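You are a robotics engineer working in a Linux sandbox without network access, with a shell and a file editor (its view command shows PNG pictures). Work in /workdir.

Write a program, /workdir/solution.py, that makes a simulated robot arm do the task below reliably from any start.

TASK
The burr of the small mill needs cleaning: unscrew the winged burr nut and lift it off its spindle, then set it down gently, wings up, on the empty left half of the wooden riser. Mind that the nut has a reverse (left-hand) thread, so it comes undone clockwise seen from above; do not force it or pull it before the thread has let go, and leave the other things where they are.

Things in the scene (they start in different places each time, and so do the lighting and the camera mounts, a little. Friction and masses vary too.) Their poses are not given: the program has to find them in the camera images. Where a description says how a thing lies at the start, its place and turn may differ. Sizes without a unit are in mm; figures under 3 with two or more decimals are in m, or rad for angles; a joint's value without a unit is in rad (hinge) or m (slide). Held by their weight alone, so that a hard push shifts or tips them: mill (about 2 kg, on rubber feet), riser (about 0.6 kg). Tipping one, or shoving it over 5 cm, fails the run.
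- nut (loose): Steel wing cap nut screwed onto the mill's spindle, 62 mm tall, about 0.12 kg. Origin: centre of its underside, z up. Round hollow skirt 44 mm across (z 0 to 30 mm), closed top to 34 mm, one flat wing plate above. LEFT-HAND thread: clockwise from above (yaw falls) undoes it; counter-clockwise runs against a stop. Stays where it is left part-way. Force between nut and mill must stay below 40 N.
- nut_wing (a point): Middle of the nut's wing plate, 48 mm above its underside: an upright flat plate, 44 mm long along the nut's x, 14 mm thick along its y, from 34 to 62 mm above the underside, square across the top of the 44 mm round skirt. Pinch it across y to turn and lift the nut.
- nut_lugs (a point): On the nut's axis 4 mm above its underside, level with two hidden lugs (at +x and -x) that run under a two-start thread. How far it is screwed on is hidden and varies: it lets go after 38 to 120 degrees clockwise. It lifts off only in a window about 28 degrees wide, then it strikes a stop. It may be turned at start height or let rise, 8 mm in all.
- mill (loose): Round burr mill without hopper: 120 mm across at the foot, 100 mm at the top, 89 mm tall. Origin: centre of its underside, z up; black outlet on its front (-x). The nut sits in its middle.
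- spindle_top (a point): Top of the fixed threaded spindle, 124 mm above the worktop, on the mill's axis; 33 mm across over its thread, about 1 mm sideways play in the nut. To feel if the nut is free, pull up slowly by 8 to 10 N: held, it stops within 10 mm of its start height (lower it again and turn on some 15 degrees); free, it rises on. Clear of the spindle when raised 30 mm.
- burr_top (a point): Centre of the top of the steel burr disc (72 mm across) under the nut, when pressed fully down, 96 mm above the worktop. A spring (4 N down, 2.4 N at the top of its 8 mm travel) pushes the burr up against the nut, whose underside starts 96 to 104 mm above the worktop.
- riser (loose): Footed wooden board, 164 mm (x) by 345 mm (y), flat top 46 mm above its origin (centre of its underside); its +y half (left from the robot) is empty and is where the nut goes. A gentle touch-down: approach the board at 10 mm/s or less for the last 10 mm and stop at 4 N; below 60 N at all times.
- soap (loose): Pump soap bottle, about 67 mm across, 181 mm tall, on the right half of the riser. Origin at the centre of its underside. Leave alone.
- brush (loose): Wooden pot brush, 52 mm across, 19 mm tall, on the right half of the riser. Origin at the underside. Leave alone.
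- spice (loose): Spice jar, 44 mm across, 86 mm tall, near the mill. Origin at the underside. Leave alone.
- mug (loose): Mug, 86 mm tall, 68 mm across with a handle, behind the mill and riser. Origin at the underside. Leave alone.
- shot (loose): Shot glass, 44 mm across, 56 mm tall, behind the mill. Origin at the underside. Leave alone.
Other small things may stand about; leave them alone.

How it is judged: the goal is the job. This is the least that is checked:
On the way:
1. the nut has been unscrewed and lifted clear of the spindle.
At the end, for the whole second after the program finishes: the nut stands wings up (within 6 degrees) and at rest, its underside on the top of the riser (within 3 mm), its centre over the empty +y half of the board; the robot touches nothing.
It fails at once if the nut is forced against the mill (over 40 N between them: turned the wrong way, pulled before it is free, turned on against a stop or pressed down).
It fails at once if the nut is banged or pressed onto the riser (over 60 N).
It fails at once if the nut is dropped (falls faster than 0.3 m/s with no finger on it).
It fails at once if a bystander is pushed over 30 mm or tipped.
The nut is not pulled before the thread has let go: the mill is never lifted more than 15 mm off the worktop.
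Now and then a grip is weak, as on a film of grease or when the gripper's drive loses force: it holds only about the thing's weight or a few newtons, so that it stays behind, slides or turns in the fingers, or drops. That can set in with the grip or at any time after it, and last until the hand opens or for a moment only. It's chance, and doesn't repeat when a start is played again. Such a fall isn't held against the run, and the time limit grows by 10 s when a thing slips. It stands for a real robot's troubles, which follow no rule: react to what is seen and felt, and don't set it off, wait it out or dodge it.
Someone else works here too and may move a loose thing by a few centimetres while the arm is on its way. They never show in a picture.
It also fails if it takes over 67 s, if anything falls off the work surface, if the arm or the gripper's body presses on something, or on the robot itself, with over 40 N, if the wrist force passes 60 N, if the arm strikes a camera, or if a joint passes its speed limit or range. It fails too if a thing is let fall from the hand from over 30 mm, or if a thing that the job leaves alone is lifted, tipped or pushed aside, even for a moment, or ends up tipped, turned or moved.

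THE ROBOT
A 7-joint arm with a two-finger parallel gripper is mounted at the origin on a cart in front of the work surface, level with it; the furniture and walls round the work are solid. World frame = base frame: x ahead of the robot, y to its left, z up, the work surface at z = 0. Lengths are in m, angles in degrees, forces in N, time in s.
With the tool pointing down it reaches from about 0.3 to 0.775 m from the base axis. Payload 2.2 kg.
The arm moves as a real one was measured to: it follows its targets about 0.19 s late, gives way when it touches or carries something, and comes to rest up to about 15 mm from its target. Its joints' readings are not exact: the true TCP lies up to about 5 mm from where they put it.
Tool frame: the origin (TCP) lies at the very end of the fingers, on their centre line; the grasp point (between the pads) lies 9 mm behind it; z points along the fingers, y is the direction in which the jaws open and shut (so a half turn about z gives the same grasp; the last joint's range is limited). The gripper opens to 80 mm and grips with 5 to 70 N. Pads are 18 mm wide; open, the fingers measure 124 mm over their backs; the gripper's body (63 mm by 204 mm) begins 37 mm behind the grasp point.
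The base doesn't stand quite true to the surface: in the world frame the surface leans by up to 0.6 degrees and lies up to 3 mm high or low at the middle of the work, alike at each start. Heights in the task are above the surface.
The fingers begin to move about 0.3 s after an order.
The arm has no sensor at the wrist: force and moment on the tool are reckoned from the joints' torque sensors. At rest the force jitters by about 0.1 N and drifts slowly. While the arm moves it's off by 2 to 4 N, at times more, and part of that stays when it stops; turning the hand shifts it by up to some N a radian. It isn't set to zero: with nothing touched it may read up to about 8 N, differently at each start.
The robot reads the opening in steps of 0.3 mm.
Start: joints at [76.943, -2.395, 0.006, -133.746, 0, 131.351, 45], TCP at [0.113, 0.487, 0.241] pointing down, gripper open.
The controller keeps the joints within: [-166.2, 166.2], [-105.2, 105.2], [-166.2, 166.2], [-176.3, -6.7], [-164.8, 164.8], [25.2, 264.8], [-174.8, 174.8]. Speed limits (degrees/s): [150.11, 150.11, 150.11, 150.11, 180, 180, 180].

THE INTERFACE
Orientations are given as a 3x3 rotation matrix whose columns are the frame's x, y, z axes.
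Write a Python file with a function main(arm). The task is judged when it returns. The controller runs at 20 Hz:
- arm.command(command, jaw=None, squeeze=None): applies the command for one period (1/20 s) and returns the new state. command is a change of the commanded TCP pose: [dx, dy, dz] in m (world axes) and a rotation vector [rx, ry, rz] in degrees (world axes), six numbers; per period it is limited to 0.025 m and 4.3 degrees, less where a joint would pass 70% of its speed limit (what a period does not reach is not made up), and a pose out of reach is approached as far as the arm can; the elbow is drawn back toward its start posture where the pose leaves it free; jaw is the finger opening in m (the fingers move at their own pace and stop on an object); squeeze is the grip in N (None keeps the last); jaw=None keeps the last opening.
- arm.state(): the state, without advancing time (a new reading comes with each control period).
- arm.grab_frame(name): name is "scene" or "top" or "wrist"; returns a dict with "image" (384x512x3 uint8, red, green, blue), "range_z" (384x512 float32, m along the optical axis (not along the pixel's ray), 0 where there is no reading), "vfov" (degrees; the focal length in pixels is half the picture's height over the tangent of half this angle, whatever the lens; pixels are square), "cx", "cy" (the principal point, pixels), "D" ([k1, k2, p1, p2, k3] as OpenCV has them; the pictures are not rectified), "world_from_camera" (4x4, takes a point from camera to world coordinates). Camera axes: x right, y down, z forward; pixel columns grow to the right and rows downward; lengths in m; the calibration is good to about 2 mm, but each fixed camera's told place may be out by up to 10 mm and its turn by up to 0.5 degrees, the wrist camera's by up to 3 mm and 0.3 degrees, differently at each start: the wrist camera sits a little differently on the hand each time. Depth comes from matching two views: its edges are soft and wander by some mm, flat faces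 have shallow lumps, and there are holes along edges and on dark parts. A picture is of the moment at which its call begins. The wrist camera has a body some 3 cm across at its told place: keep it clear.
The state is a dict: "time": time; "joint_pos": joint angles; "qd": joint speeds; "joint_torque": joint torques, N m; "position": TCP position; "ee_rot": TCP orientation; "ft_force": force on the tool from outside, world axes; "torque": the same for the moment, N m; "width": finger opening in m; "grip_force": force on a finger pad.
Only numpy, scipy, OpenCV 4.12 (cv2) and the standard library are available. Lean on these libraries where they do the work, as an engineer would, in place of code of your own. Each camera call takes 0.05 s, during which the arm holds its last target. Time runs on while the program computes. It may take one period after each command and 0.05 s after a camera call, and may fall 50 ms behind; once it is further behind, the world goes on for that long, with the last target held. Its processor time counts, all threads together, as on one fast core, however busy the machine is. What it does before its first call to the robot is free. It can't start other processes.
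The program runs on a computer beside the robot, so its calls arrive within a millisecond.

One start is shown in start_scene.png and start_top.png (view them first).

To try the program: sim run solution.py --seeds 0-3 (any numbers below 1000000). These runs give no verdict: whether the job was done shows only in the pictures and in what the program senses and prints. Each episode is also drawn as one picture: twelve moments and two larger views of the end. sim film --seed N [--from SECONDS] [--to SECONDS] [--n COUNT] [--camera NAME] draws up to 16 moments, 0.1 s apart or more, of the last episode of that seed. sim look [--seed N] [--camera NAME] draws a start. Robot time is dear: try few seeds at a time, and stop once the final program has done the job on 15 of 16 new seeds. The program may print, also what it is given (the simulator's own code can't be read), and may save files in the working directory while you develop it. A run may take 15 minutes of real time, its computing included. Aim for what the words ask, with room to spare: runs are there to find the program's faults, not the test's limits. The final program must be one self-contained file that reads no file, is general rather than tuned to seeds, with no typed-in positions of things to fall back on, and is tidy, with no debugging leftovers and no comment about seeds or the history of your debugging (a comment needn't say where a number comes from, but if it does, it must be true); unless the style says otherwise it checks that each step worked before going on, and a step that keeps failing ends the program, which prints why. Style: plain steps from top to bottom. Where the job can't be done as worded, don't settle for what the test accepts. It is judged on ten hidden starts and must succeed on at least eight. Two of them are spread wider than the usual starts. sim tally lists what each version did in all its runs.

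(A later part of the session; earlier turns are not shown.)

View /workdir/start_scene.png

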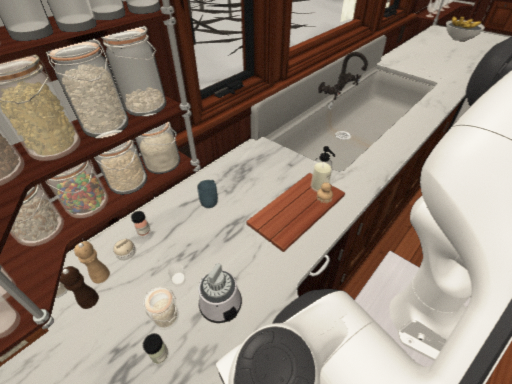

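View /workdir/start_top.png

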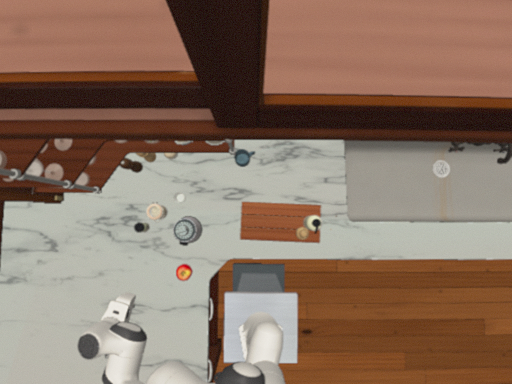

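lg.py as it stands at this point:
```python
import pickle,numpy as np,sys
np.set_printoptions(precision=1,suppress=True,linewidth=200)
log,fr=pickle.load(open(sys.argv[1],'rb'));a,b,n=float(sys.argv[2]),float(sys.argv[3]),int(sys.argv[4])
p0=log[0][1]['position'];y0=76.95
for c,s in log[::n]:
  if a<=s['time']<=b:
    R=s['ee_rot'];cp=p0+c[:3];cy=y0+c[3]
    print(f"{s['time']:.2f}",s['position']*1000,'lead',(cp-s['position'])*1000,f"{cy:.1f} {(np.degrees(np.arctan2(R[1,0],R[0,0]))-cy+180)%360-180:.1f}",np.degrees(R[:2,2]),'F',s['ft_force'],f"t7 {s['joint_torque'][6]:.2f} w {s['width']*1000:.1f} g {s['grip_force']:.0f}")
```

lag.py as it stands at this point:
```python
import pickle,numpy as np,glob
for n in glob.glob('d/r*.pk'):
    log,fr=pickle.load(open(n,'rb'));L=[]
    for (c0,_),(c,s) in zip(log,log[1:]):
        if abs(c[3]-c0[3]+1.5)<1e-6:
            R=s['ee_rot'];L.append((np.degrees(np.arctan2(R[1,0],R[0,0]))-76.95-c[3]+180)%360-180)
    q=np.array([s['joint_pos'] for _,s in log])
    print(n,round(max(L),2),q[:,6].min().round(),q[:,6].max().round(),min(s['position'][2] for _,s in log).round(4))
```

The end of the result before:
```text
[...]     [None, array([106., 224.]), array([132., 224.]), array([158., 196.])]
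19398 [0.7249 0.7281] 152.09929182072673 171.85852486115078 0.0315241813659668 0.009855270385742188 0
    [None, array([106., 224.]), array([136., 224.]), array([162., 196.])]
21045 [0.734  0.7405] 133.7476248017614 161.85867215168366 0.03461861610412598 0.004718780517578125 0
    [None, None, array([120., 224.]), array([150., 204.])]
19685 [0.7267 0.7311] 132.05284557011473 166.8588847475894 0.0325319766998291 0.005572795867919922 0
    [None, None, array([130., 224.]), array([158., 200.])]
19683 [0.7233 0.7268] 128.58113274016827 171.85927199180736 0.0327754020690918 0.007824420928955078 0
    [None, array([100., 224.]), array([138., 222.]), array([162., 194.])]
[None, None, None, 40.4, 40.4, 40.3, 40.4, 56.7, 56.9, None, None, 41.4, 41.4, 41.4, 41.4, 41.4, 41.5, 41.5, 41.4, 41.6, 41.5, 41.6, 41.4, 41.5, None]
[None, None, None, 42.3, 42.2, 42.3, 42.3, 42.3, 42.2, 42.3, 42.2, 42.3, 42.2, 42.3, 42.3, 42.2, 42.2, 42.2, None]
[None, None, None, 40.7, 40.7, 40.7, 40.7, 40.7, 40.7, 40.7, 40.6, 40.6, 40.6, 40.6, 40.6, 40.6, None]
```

```bash
cd /workdir; cat solution.py rec.txt > dev.py; sim run dev.py --seeds 14,101,108,153
```

```text
seed 14: ran (25.55 s)
  peaks (forces smoothed over 0.04 s; joint_speed as a share of its limit): {'wrist_N': 7.47, 'joint_speed': 0.44}
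  printed:
    No room to swing the hand: holding the skirt, in strokes of 90 degrees.
    Turned 50 degrees: held.
    Turned 66 degrees: free.
    The nut stands on the riser, 2 mm from the middle of its empty half.
    d/r6296.pk
seed 101: ran (46.21 s, 0.06 s of it while the program computed)
  peaks (forces smoothed over 0.04 s; joint_speed as a share of its limit): {'wrist_N': 11.42, 'joint_speed': 0.48}
  printed:
    No room to swing the hand: holding the skirt, in strokes of 48 degrees.
    Turned 50 degrees: held.
    Turned 66 degrees: held.
    Turned 82 degrees: held.
    The nut slipped or caught on the spindle; gripping afresh.
    Turned 82 degrees: held.
    Turned 98 degrees: free.
    The nut stands on the riser, 2 mm from the middle of its empty half.
    d/r24251.pk
seed 108: ran (48.1 s)
  peaks (forces smoothed over 0.04 s; joint_speed as a share of its limit): {'wrist_N': 11.27, 'joint_speed': 0.53}
  printed:
    No room to swing the hand: holding the skirt, in strokes of 22 degrees.
    Turned 50 degrees: held.
    Turned 66 degrees: held.
    Turned 82 degrees: held.
    Turned 98 degrees: held.
    Turned 114 degrees: free.
    The nut stands on the riser, 2 mm from the middle of its empty half.
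    d/r29863.pk
seed 153: ran (33.55 s, 0.05 s of it while the program computed)
  peaks (forces smoothed over 0.04 s; joint_speed as a share of its limit): {'wrist_N': 10.54, 'joint_speed': 0.49}
  printed:
    No room to swing the hand: holding the skirt, in strokes of 60 degrees.
    Turned 50 degrees: held.
    Turned 66 degrees: held.
    Turned 82 degrees: held.
    Turned 98 degrees: free.
    The nut stands on the riser, 2 mm from the middle of its empty half.
    d/r15649.pk
seed 14 drawn, picture: /workdir/pics/film_30_14.png
seed 101 drawn, picture: /workdir/pics/film_30_101.png
seed 108 drawn, picture: /workdir/pics/film_30_108.png
seed 153 drawn, picture: /workdir/pics/film_30_153.png
4 run
```

```bash
cd /workdir; python3 lg.py d/r24251.pk 5 40 5|cut -c1-130; python3 lag.py | grep -E '6296|24251|29863|15649'
```

View /workdir/pics/film_30_108.png

```text
5.16 [661.8 224.2 173.5] lead [  6.5   1.2 -19.1] 204.7 -1.0 [-0.8  0.2] F [  2.7 -11.5   2.1] t7 2.28 w 62.0 g 0
5.41 [663.2 224.6 153.3] lead [  6.5   1.4 -17.7] 204.7 -1.0 [-0.8  0.1] F [  3.5 -11.5   2.6] t7 2.27 w 62.0 g 0
5.66 [663.8 224.7 134.5] lead [  6.9   1.6 -11.1] 204.7 -1.0 [-0.9  0.1] F [  1.6 -10.    0.4] t7 1.97 w 62.0 g 0
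5.91 [664.2 224.9 125. ] lead [ 6.6  1.5 -2.9] 204.7 -1.0 [-1.  0.] F [ 0.6 -9.5  1.2] t7 1.85 w 62.0 g 0
6.16 [665.2 225.2 125.3] lead [ 5.7  1.1 -3.3] 204.7 -1.0 [-0.9  0. ] F [-0.7 -9.8  0.6] t7 1.91 w 62.0 g 0
6.41 [665.4 225.4 125.6] lead [ 5.4  1.  -3.6] 204.7 -1.0 [-0.8  0.1] F [ -0.4 -10.2   0.1] t7 2.01 w 62.0 g 0
6.66 [665.4 225.3 125.6] lead [ 5.4  1.  -3.5] 204.7 -1.0 [-0.8  0.1] F [ -0.4 -10.1   0.3] t7 2.00 w 44.3 g 40
6.96 [665.4 225.3 125.6] lead [ 5.4  1.  -3.8] 204.7 -1.0 [-0.8  0.1] F [ -0.4 -10.1   0.3] t7 1.99 w 44.3 g 40
7.21 [665.4 225.4 125.6] lead [ 5.4  1.  -4. ] 203.2 0.5 [-0.8  0.1] F [ -0.4 -10.1   0.3] t7 1.98 w 44.3 g 40
7.46 [665.5 225.2 125.6] lead [ 5.3  1.2 -4. ] 195.7 5.8 [-0.8  0.1] F [-0.7 -9.4 -0.7] t7 2.60 w 44.3 g 40
7.71 [665.9 224.  125.8] lead [ 4.9  2.3 -4.1] 188.2 6.7 [-0.8 -0. ] F [-0.9 -7.4 -0.7] t7 2.30 w 44.3 g 40
7.96 [666.  224.1 125.9] lead [ 4.9  2.2 -4.2] 180.7 6.8 [-0.7 -0.1] F [-0.5 -7.   0.8] t7 2.06 w 44.3 g 40
8.21 [666.1 224.1 126.1] lead [ 4.7  2.3 -4.5] 173.2 6.9 [-0.7 -0.2] F [-0.3 -8.8  1.2] t7 2.33 w 44.3 g 40
8.46 [666.3 224.  126.4] lead [ 4.6  2.4 -4.8] 165.7 6.9 [-0.6 -0.2] F [ 0.8 -6.7  0.3] t7 1.67 w 44.3 g 40
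8.71 [666.4 223.8 126.5] lead [ 4.5  2.5 -4.9] 158.2 6.9 [-0.6 -0.2] F [-0.8 -7.9 -0.2] t7 1.94 w 44.3 g 40
8.96 [666.5 223.7 126.6] lead [ 4.4  2.6 -4.9] 156.7 2.2 [-0.6 -0.2] F [-0.4 -5.3  1. ] t7 1.18 w 44.3 g 40
9.26 [666.7 223.8 126.9] lead [ 4.1  2.6 -0.3] 156.7 1.0 [-0.5 -0.2] F [-0.9 -5.6  0.3] t7 1.28 w 44.3 g 40
9.51 [667.2 224.1 127.5] lead [ 3.6  2.3 -1. ] 156.7 0.8 [-0.5 -0.2] F [-2.7 -4.9 -1. ] t7 1.35 w 44.3 g 40
9.76 [667.3 224.3 127.7] lead [ 3.5  2.1 -1.1] 156.7 0.7 [-0.4 -0.2] F [-1.4 -5.4 -1. ] t7 1.42 w 50.4 g 0
10.01 [668.  224.9 128.5] lead [ 2.9  1.5 -1.9] 156.7 0.6 [-0.4  0. ] F [-1.5 -6.6 -0.3] t7 1.63 w 62.0 g 0
10.26 [667.8 225.3 128.3] lead [ 3.   1.1 -1.7] 159.3 -2.1 [-0.5  0.3] F [-0.7 -6.7 -0. ] t7 1.18 w 62.0 g 0
10.51 [667.4 226.6 128. ] lead [ 3.4 -0.3 -1.5] 172.3 -10.5 [-0.4  0. ] F [-0.3 -8.2  0.2] t7 0.93 w 62.0 g 0
10.76 [667.3 226.6 127.7] lead [ 3.5 -0.2 -1.2] 189.1 -13.7 [-0.5  0. ] F [ 1.6 -8.7 -0.8] t7 1.13 w 62.0 g 0
11.01 [667.7 225.8 128. ] lead [ 3.1  0.6 -1.5] 202.0 -10.9 [-0.5  0.1] F [ 0.7 -9.2 -1.8] t7 1.70 w 62.0 g 0
11.26 [668.  225.5 128.6] lead [ 2.8  0.9 -2. ] 204.7 -3.4 [-0.4  0.2] F [-0.3 -9.2 -2.5] t7 1.89 w 62.0 g 0
11.51 [668.  225.4 128.6] lead [ 2.8  0.9 -2. ] 204.7 -1.3 [-0.4  0.2] F [-0.2 -8.9 -1.5] t7 1.72 w 62.0 g 0
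11.76 [668.  225.4 128.6] lead [ 2.8  0.9 -2. ] 204.7 -0.9 [-0.4  0.2] F [-0.6 -9.6 -1.5] t7 1.87 w 62.0 g 0
12.01 [668.  225.5 128.6] lead [ 2.8  0.9 -2. ] 204.7 -0.8 [-0.4  0.2] F [-0.5 -9.5 -1.3] t7 1.84 w 46.3 g 0
12.31 [668.  225.5 128.6] lead [ 2.8  0.8 -2.7] 204.7 -0.7 [-0.4  0.2] F [-1.  -9.4 -1.3] t7 1.84 w 42.5 g 40
12.56 [668.  225.6 128.5] lead [ 2.9  0.8 -3.9] 204.7 -0.7 [-0.4  0.1] F [-0.7 -8.8 -1.6] t7 1.78 w 42.5 g 40
12.81 [668.  225.4 128.3] lead [ 2.9  1.  -3.7] 202.7 1.2 [-0.4 -0.1] F [-0.5 -8.  -0.4] t7 2.36 w 42.5 g 40
13.11 [667.9 225.3 128.1] lead [2.9 1.  2.5] 202.7 1.0 [-0.4 -0.1] F [-0.9 -7.8 -0.4] t7 2.28 w 42.5 g 40
13.36 [668.3 225.6 128.6] lead [2.5 0.8 9.5] 202.7 0.9 [-0.3 -0.1] F [-1.7 -7.6 -1.9] t7 2.15 w 42.5 g 41
13.61 [668.5 225.9 129.5] lead [ 2.3  0.5 16.2] 202.7 0.8 [-0.3 -0. ] F [-2.3 -8.5 -5.5] t7 2.22 w 42.5 g 40
13.86 [668.3 225.8 129.9] lead [ 2.5  0.6 22.8] 202.7 0.7 [-0.3 -0. ] F [-1.3 -8.4 -9.5] t7 2.22 w 42.5 g 40
14.16 [668.  224.9 130.4] lead [ 2.8  1.5 20.4] 202.7 0.6 [-0.5 -0.1] F [ -0.3  -7.7 -11. ] t7 2.04 w 42.5 g 40
14.41 [667.9 224.9 130.2] lead [2.9 1.5 6.1] 202.7 0.6 [-0.5 -0.2] F [-0.3 -7.9 -8.5] t7 2.05 w 42.5 g 40
14.66 [667.7 224.8 129.4] lead [ 3.1  1.5 -4.4] 202.7 0.6 [-0.5 -0.2] F [-0.5 -7.8 -1.9] t7 2.05 w 42.5 g 40
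14.91 [667.5 224.8 128.8] lead [ 3.3  1.6 -4.2] 199.7 3.6 [-0.6 -0.3] F [ 0.4 -7.7 -0.1] t7 2.43 w 42.5 g 40
15.16 [667.5 224.5 128.4] lead [ 3.3  1.9 -3.8] 192.2 6.5 [-0.6 -0.2] F [ 1.1 -8.8  1.9] t7 2.56 w 42.5 g 40
15.41 [667.6 224.2 128.4] lead [ 3.2  2.2 -3.8] 186.7 4.9 [-0.6 -0.2] F [-2.  -8.1 -0.2] t7 2.31 w 42.5 g 40
15.71 [667.6 224.1 128.4] lead [ 3.2  2.3 -0.8] 186.7 1.3 [-0.6 -0.3] F [-1.3 -7.2  0.5] t7 2.04 w 42.5 g 40
15.96 [667.9 224.3 128.9] lead [2.9 2.  6.3] 186.7 1.0 [-0.5 -0.3] F [-2.1 -7.3  0.2] t7 2.17 w 42.5 g 40
16.21 [668.5 225.  130. ] lead [ 2.3  1.4 12.6] 186.7 1.0 [-0.4 -0.2] F [-3.1 -8.4 -2.1] t7 2.24 w 42.5 g 40
16.46 [668.6 225.  130.5] lead [ 2.2  1.4 19.6] 186.7 1.0 [-0.4 -0.2] F [-3.1 -8.4 -5.5] t7 2.24 w 42.5 g 40
16.71 [668.4 224.9 131. ] lead [ 2.5  1.5 26.2] 186.7 0.9 [-0.4 -0.2] F [-1.3 -7.9 -9.3] t7 2.12 w 42.5 g 40
17.01 [668.  224.8 131.5] lead [ 2.8  1.6 26.8] 186.7 0.8 [-0.5 -0.3] F [ -0.   -9.1 -11.2] t7 2.11 w 42.5 g 40
17.26 [668.  224.8 131.5] lead [ 2.9  1.6 15.2] 186.7 0.8 [-0.5 -0.3] F [ -0.1  -9.1 -10.8] t7 2.11 w 42.5 g 40
17.51 [667.8 224.6 130.7] lead [3.  1.7 1.2] 186.7 0.8 [-0.6 -0.3] F [ 0.2 -8.9 -3.4] t7 2.10 w 42.5 g 40
17.76 [667.5 224.6 129.8] lead [ 3.3  1.8 -5.2] 186.7 0.8 [-0.7 -0.3] F [ 1.2 -8.3  1.3] t7 2.10 w 42.5 g 40
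18.01 [667.5 224.5 129. ] lead [ 3.3  1.8 -4.4] 182.2 4.8 [-0.7 -0.3] F [ 1.5 -9.1  2.5] t7 2.31 w 42.5 g 40
18.26 [667.6 224.  128.8] lead [ 3.2  2.4 -4.2] 174.7 6.6 [-0.7 -0.3] F [-0.5 -7.3  1.2] t7 2.01 w 42.5 g 40
18.51 [667.7 223.8 128.7] lead [ 3.1  2.5 -4. ] 170.7 3.6 [-0.7 -0.3] F [-1.8 -7.8 -0.7] t7 1.97 w 42.5 g 40
18.81 [667.7 223.8 128.7] lead [3.1 2.6 0.4] 170.7 1.2 [-0.7 -0.3] F [-2.  -8.1  0.4] t7 2.15 w 42.5 g 40
19.06 [668.4 224.  129.6] lead [2.4 2.4 7.1] 170.7 1.0 [-0.6 -0.3] F [-3.4 -8.  -1.1] t7 2.15 w 42.5 g 40
19.31 [668.7 224.7 131.1] lead [ 2.1  1.7 13. ] 170.7 0.9 [-0.5 -0.3] F [-4.6 -8.4 -4.4] t7 2.23 w 42.5 g 40
19.56 [668.8 224.7 131.5] lead [ 2.   1.6 20.1] 170.7 0.9 [-0.4 -0.3] F [-4.9 -8.7 -7.6] t7 2.23 w 42.5 g 40
19.81 [668.6 224.8 131.9] lead [ 2.2  1.6 24.8] 170.7 0.8 [-0.5 -0.3] F [ -3.8  -8.3 -10.6] t7 2.11 w 42.5 g 40
20.11 [668.4 224.8 131.5] lead [2.4 1.6 0.4] 170.7 0.8 [-0.5 -0.3] F [-2.6 -8.1 -6.3] t7 2.13 w 42.5 g 40
20.36 [668.2 224.8 131. ] lead [2.6 1.6 0.9] 170.7 0.7 [-0.6 -0.3] F [-2.2 -7.9 -2.9] t7 2.14 w 42.5 g 40
20.61 [668.5 224.8 131.2] lead [2.4 1.6 0.6] 170.7 0.7 [-0.5 -0.3] F [-2.2 -8.1 -0.5] t7 2.20 w 48.7 g 0
20.86 [669.  224.6 131.8] lead [1.8 1.8 0.1] 170.7 0.7 [-0.5 -0.2] F [-2.3 -8.5 -0.2] t7 2.28 w 62.0 g 0
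21.11 [669.  224.7 131.8] lead [1.8 1.7 0.1] 173.8 -2.5 [-0.5 -0.2] F [-2.5 -8.6 -0.4] t7 1.85 w 62.0 g 0
21.36 [668.2 227.  131.6] lead [ 2.6 -0.6  0.2] 187.7 -11.1 [-0.6 -0. ] F [-0.7 -8.8  0.2] t7 1.37 w 62.0 g 0
21.61 [668.3 226.7 131.8] lead [ 2.5 -0.3  0.1] 201.5 -11.3 [-0.6  0. ] F [-0.5 -8.8 -1.1] t7 1.62 w 62.0 g 0
21.86 [668.8 225.7 132.2] lead [ 2.   0.7 -0.4] 204.7 -3.6 [-0.6  0.2] F [ 0.1 -8.7 -1.6] t7 1.79 w 62.0 g 0
22.11 [668.9 225.7 132.3] lead [ 2.   0.7 -0.4] 204.7 -1.3 [-0.6  0.2] F [  0.2 -10.1  -0.3] t7 2.01 w 62.0 g 0
22.36 [668.9 225.6 132.3] lead [ 1.9  0.7 -0.4] 204.7 -1.0 [-0.6  0.2] F [ 0.4 -9.6 -0.4] t7 1.85 w 62.0 g 0
22.61 [668.9 225.6 132.3] lead [ 1.9  0.7 -0.4] 204.7 -0.9 [-0.6  0.2] F [ 0.4 -9.5 -0.1] t7 1.83 w 46.3 g 0
22.86 [668.9 225.7 132.3] lead [ 1.9  0.7 -0.4] 204.7 -0.8 [-0.6  0.2] F [ 0.4 -9.4  0.1] t7 1.83 w 40.7 g 48
23.16 [668.9 225.5 132.3] lead [1.9 0.9 0.1] 204.7 -0.7 [-0.6  0.2] F [ 0.5 -9.3 -0.4] t7 1.81 w 40.7 g 48
23.46 [668.9 225.4 132.2] lead [1.9 1.  0.1] 204.7 -0.7 [-0.5  0. ] F [ 0.1 -9.3 -0.4] t7 1.86 w 40.7 g 48
23.71 [668.9 225.3 132.1] lead [1.9 1.  0.2] 204.7 -0.6 [-0.5 -0.1] F [ 0.2 -8.9 -0. ] t7 1.80 w 40.4 g 51
23.96 [668.9 225.4 132.1] lead [1.9 1.  0.2] 204.7 -0.6 [-0.4 -0.2] F [ 0.1 -9.1 -0.1] t7 1.85 w 40.4 g 51
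24.21 [669.4 224.1 132. ] lead [1.5 2.3 0.3] 204.7 -0.5 [-0.4 -0.4] F [ 0.1 -9.5  0.5] t7 1.81 w 59.9 g 0
24.46 [669.5 223.6 132. ] lead [1.3 2.8 1.4] 204.7 -0.5 [-0.4 -0.5] F [ 0.4 -9.   0.3] t7 1.70 w 62.0 g 0
24.71 [671.6 224.4 135.5] lead [-0.8  2.  25.7] 204.7 -0.5 [ 0.  -0.4] F [  1.6 -10.1  -2.4] t7 1.95 w 62.0 g 0
24.96 [676.  225.5 163.6] lead [-5.1  0.8 25.5] 204.7 -0.5 [ 0.9 -0.2] F [-0.2 -9.4 -2.2] t7 1.80 w 62.0 g 0
25.21 [675.8 225.7 190.2] lead [-5.   0.7  0.1] 204.7 -0.5 [ 1.2 -0.1] F [ 0.8 -9.2 -2.8] t7 1.74 w 62.0 g 0
25.46 [675.5 225.6 191.2] lead [-6.9  0.   9.2] 204.7 -0.5 [ 1.1 -0.1] F [ 1.8 -9.7 -2.5] t7 1.87 w 62.0 g 0
25.71 [673.3 224.6 202.1] lead [-8.6 -0.3 16.9] 204.7 -0.5 [ 0.9 -0.2] F [  2.  -10.2  -1.9] t7 1.94 w 62.0 g 0
25.96 [671.9 224.3 219.5] lead [-7.2 -0.  -0.5] 204.7 -0.5 [ 1.2 -0.1] F [ 1.7 -9.  -1.7] t7 1.72 w 62.0 g 0
26.26 [669.8 223.7 216.7] lead [ -8.9   0.2 -20.7] 204.7 -0.5 [ 0.9 -0.2] F [ 2.1 -9.9 -0.6] t7 1.91 w 62.0 g 0
26.51 [661.2 222.  195.7] lead [ -2.1   1.8 -10.4] 204.7 -0.4 [-0.3 -0.6] F [ 3.2 -8.1  0.5] t7 1.58 w 62.0 g 0
26.76 [659.4 221.5 186.7] lead [-0.3  2.3 -1.4] 204.7 -0.4 [-0.6 -0.7] F [ 4.1 -8.9  0.8] t7 1.70 w 62.0 g 0
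27.01 [659.6 221.4 186.8] lead [ 6.4  4.6 -2.4] 204.7 -0.4 [-0.6 -0.7] F [ 4.  -8.8  0.6] t7 1.67 w 62.0 g 0
27.26 [661.  221.7 187.9] lead [ 5.   4.3 -3.4] 204.7 -0.5 [-0.4 -0.7] F [ 3.5 -8.4  0.4] t7 1.62 w 62.0 g 0
27.56 [661.3 221.9 187.5] lead [ 5.   4.3 -6. ] 204.7 -0.5 [-0.4 -0.7] F [ 3.1 -8.8 -0.3] t7 1.69 w 62.0 g 0
27.81 [661.3 222.  183.1] lead [  6.    4.8 -15.7] 204.7 -0.5 [-0.5 -0.7] F [ 4.  -9.9  1.1] t7 1.93 w 62.0 g 0
28.06 [662.7 223.  167.2] lead [  6.    4.7 -19.2] 204.7 -0.5 [-0.5 -0.6] F [  1.1 -10.6   1.4] t7 2.10 w 62.0 g 0
28.31 [663.7 223.7 146.4] lead [  6.3   4.8 -15.5] 204.7 -0.4 [-0.6 -0.6] F [ 2.2 -9.7 -0. ] t7 1.91 w 62.0 g 0
28.56 [664.3 224.2 130.6] lead [ 6.2  4.6 -7.1] 204.7 -0.4 [-0.7 -0.6] F [ 1.9 -9.5 -1.1] t7 1.87 w 62.0 g 0
28.81 [665.2 224.5 125.9] lead [ 5.3  4.2 -2.5] 204.7 -0.4 [-0.7 -0.7] F [  1.5 -10.1  -0.9] t7 2.01 w 62.0 g 0
29.06 [666.1 224.8 126.9] lead [ 4.5  4.  -3.4] 204.7 -0.4 [-0.6 -0.6] F [  0.8 -10.8  -1.5] t7 2.18 w 62.0 g 0
29.31 [666.1 224.9 127. ] lead [ 4.4  3.9 -3.5] 204.7 -0.4 [-0.6 -0.6] F [  0.6 -10.9  -1.4] t7 2.19 w 55.8 g 0
29.56 [666.1 224.9 126.9] lead [ 4.5  3.9 -3.5] 204.7 -0.4 [-0.6 -0.6] F [  0.2 -10.8  -1.6] t7 2.14 w 42.5 g 40
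29.86 [666.1 224.8 126.9] lead [ 4.4  3.9 -4. ] 204.7 -0.4 [-0.6 -0.6] F [  0.1 -10.7  -1.6] t7 2.14 w 42.5 g 40
30.11 [666.1 224.8 126.9] lead [ 4.5  3.9 -4. ] 204.7 -0.4 [-0.6 -0.6] F [  0.4 -10.7  -1.6] t7 2.14 w 42.5 g 40
30.41 [666.3 224.9 127.1] lead [4.3 3.8 1.8] 204.7 -0.4 [-0.6 -0.6] F [ -0.1 -10.5  -2.2] t7 2.06 w 42.5 g 40
30.66 [667.4 225.6 128.5] lead [3.2 3.2 7.9] 204.7 -0.4 [-0.4 -0.5] F [ -1.8 -10.6  -2.5] t7 1.96 w 42.5 g 40
30.91 [667.8 225.7 129.4] lead [ 2.8  3.  14.6] 204.7 -0.4 [-0.3 -0.5] F [ -3.  -11.2  -4.8] t7 1.98 w 42.5 g 40
31.16 [667.5 225.6 129.8] lead [ 3.1  3.1 20.8] 204.7 -0.5 [-0.4 -0.5] F [ -1.9 -11.3  -8.7] t7 2.05 w 42.5 g 40
31.46 [667.1 225.6 130.3] lead [ 3.4  3.2 18.5] 204.7 -0.5 [-0.5 -0.5] F [ -1.  -10.2 -10.8] t7 1.85 w 42.5 g 40
31.71 [667.1 225.6 130. ] lead [3.5 3.2 4.5] 204.7 -0.5 [-0.5 -0.5] F [ -0.1 -10.   -8.1] t7 1.85 w 42.5 g 40
31.96 [666.8 225.4 129.1] lead [ 3.7  3.4 -5.8] 204.7 -0.5 [-0.6 -0.6] F [ 1.3 -9.7 -2.3] t7 1.86 w 42.5 g 40
32.21 [666.6 225.2 127.1] lead [ 3.9  3.6 -4.2] 201.7 2.5 [-0.6 -0.6] F [ 2.  -9.2 -1.1] t7 2.21 w 42.5 g 40
32.46 [666.7 224.8 126.7] lead [ 3.8  4.  -3.8] 194.2 6.3 [-0.7 -0.3] F [ 1.1 -8.8  1.3] t7 2.44 w 42.5 g 40
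32.71 [666.7 224.8 126.7] lead [ 3.9  4.  -3.8] 188.7 4.8 [-0.7 -0.4] F [ 1.  -8.8 -1.4] t7 2.19 w 42.5 g 40
33.01 [666.7 225.  126.8] lead [ 3.9  3.8 -0.9] 188.7 1.3 [-0.7 -0.4] F [-0.2 -7.3 -1.1] t7 1.92 w 42.5 g 40
33.26 [667.  225.1 127.2] lead [3.6 3.7 6.3] 188.7 1.0 [-0.7 -0.4] F [-1.9 -7.6 -1.4] t7 1.86 w 42.5 g 40
33.51 [667.4 225.3 128.5] lead [ 3.1  3.5 12.4] 188.7 0.9 [-0.6 -0.4] F [-2.7 -8.4 -2.7] t7 1.89 w 42.5 g 40
33.76 [667.7 225.3 130.7] lead [ 2.9  3.4 17.8] 188.7 0.9 [-0.5 -0.3] F [-3.4 -7.5 -6.9] t7 1.83 w 42.5 g 40
34.01 [667.2 225.3 131.5] lead [ 3.4  3.4 22.4] 188.7 0.8 [-0.6 -0.4] F [-2.2 -7.9 -9.6] t7 1.94 w 42.5 g 40
34.26 [667.  226.7 133.9] lead [ 3.6  2.1 24. ] 188.7 0.7 [-0.5 -0.3] F [-1.3 -9.6 -8.5] t7 2.14 w 42.5 g 40
34.51 [668.  226.2 147.5] lead [ 2.5  2.5 17.4] 188.7 0.6 [-0.3 -0.2] F [ -0.7 -10.1  -2. ] t7 2.52 w 42.5 g 40
34.86 [673.8 228.3 162.8] lead [-4.  -0.4  8.1] 188.6 0.7 [0.8 0.2] F [ 0.9 -9.5 -3.7] t7 2.34 w 42.5 g 40
35.11 [672.8 225.8 164.6] lead [-25.1 -24.7   6.8] 186.2 2.7 [0.7 0.2] F [ 1.6 -6.7 -1.7] t7 1.99 w 42.5 g 40
35.36 [652.7 192.7 163. ] lead [-49.2 -45.2   9.4] 181.3 4.6 [-0.4 -0.5] F [ 3.  -6.9 -0.9] t7 1.86 w 42.5 g 40
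35.61 [612.2 130.6 163.6] lead [-62.6 -48.4  10. ] 175.5 5.5 [-0.7 -1. ] F [ 2.  -5.  -2.5] t7 1.35 w 42.5 g 40
35.86 [556.2  60.2 165.9] lead [-58.1 -40.5   8.9] 169.8 5.1 [-1.2 -1.1] F [ 0.8 -6.3 -3.3] t7 1.36 w 42.5 g 40
36.11 [501.3   0.9 168.1] lead [-40.  -25.7   7.5] 165.8 2.8 [-1.6 -0.3] F [ 0.7 -9.1 -1.7] t7 1.21 w 42.5 g 40
36.36 [464.4 -33.3 170.5] lead [-13.7  -4.5   5.3] 164.6 -0.0 [-1.5  0.3] F [-0.4 -5.9 -3.5] t7 0.46 w 42.5 g 40
36.61 [454.3 -38.1 172.8] lead [-3.6  0.3  3.1] 164.6 -0.7 [-1.3  0.5] F [ 0.9 -6.5 -1.4] t7 0.82 w 42.5 g 40
36.96 [454.3 -36.4 172.7] lead [-2.4 -1.6 -8. ] 164.6 -0.5 [-1.1  0.5] F [ 1.1 -7.1 -1.3] t7 0.96 w 42.5 g 40
37.21 [453.5 -37.  162.4] lead [  2.   -1.5 -27.5] 164.6 -0.5 [-0.4  0.3] F [ 0.8 -8.1  0.6] t7 1.03 w 42.5 g 40
37.46 [454.4 -38.3 133.2] lead [  3.6  -0.6 -19.7] 164.6 -0.4 [-0.4 -0.4] F [ 0.1 -5.8 -0.9] t7 0.64 w 42.5 g 40
37.71 [453.1 -38.8 112.4] lead [ 5.1 -0.2  0.3] 164.6 -0.2 [-0.9 -0.6] F [ 0.  -8.5 -1.7] t7 1.13 w 42.5 g 40
37.96 [454.5 -39.  112. ] lead [6.5 0.3 0.1] 164.6 -0.3 [-0.9 -0.6] F [ 0.7 -9.2 -1. ] t7 1.19 w 42.5 g 40
38.21 [459.1 -38.5 113.6] lead [ 7.1  0.2 -2.6] 164.6 -0.2 [-0.5 -0.6] F [-0.4 -9.1 -2. ] t7 1.42 w 42.5 g 40
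38.46 [462.4 -38.3 112.6] lead [ 3.8  0.  -1.5] 164.6 -0.1 [-0.5 -0.5] F [-1.6 -8.7 -2.6] t7 1.50 w 42.5 g 40
38.76 [462.2 -38.3 110.2] lead [  3.5   0.1 -18.1] 164.6 -0.2 [-0.6 -0.5] F [-1.1 -8.6 -0.6] t7 1.39 w 42.5 g 40
39.01 [461.8 -38.2  92.7] lead [ 3.6  0.  -9.4] 164.6 -0.2 [-0.6 -0.6] F [ -1.6 -10.   -3. ] t7 1.67 w 42.5 g 40
39.26 [460.5 -38.3  82.7] lead [4.9 0.  0.6] 164.6 -0.2 [-1.  -0.6] F [ -1.1 -10.   -1.7] t7 1.62 w 42.5 g 40
39.51 [461.9 -38.3  83.4] lead [ 3.5  0.1 -2.1] 164.6 -0.2 [-0.8 -0.5] F [ -1.  -10.2  -2.6] t7 1.64 w 42.5 g 40
39.76 [461.9 -38.2  82.8] lead [ 3.6 -0.  -3.5] 164.6 -0.2 [-0.8 -0.5] F [ -0.7 -10.5  -2.2] t7 1.67 w 42.5 g 40
d/r15649.pk 6.92 -149.0 45.0 0.0701
d/r6296.pk 6.92 -159.0 45.0 0.0696
d/r29863.pk 6.84 -131.0 45.0 0.0712
d/r24251.pk 6.87 -141.0 45.0 0.0688
```

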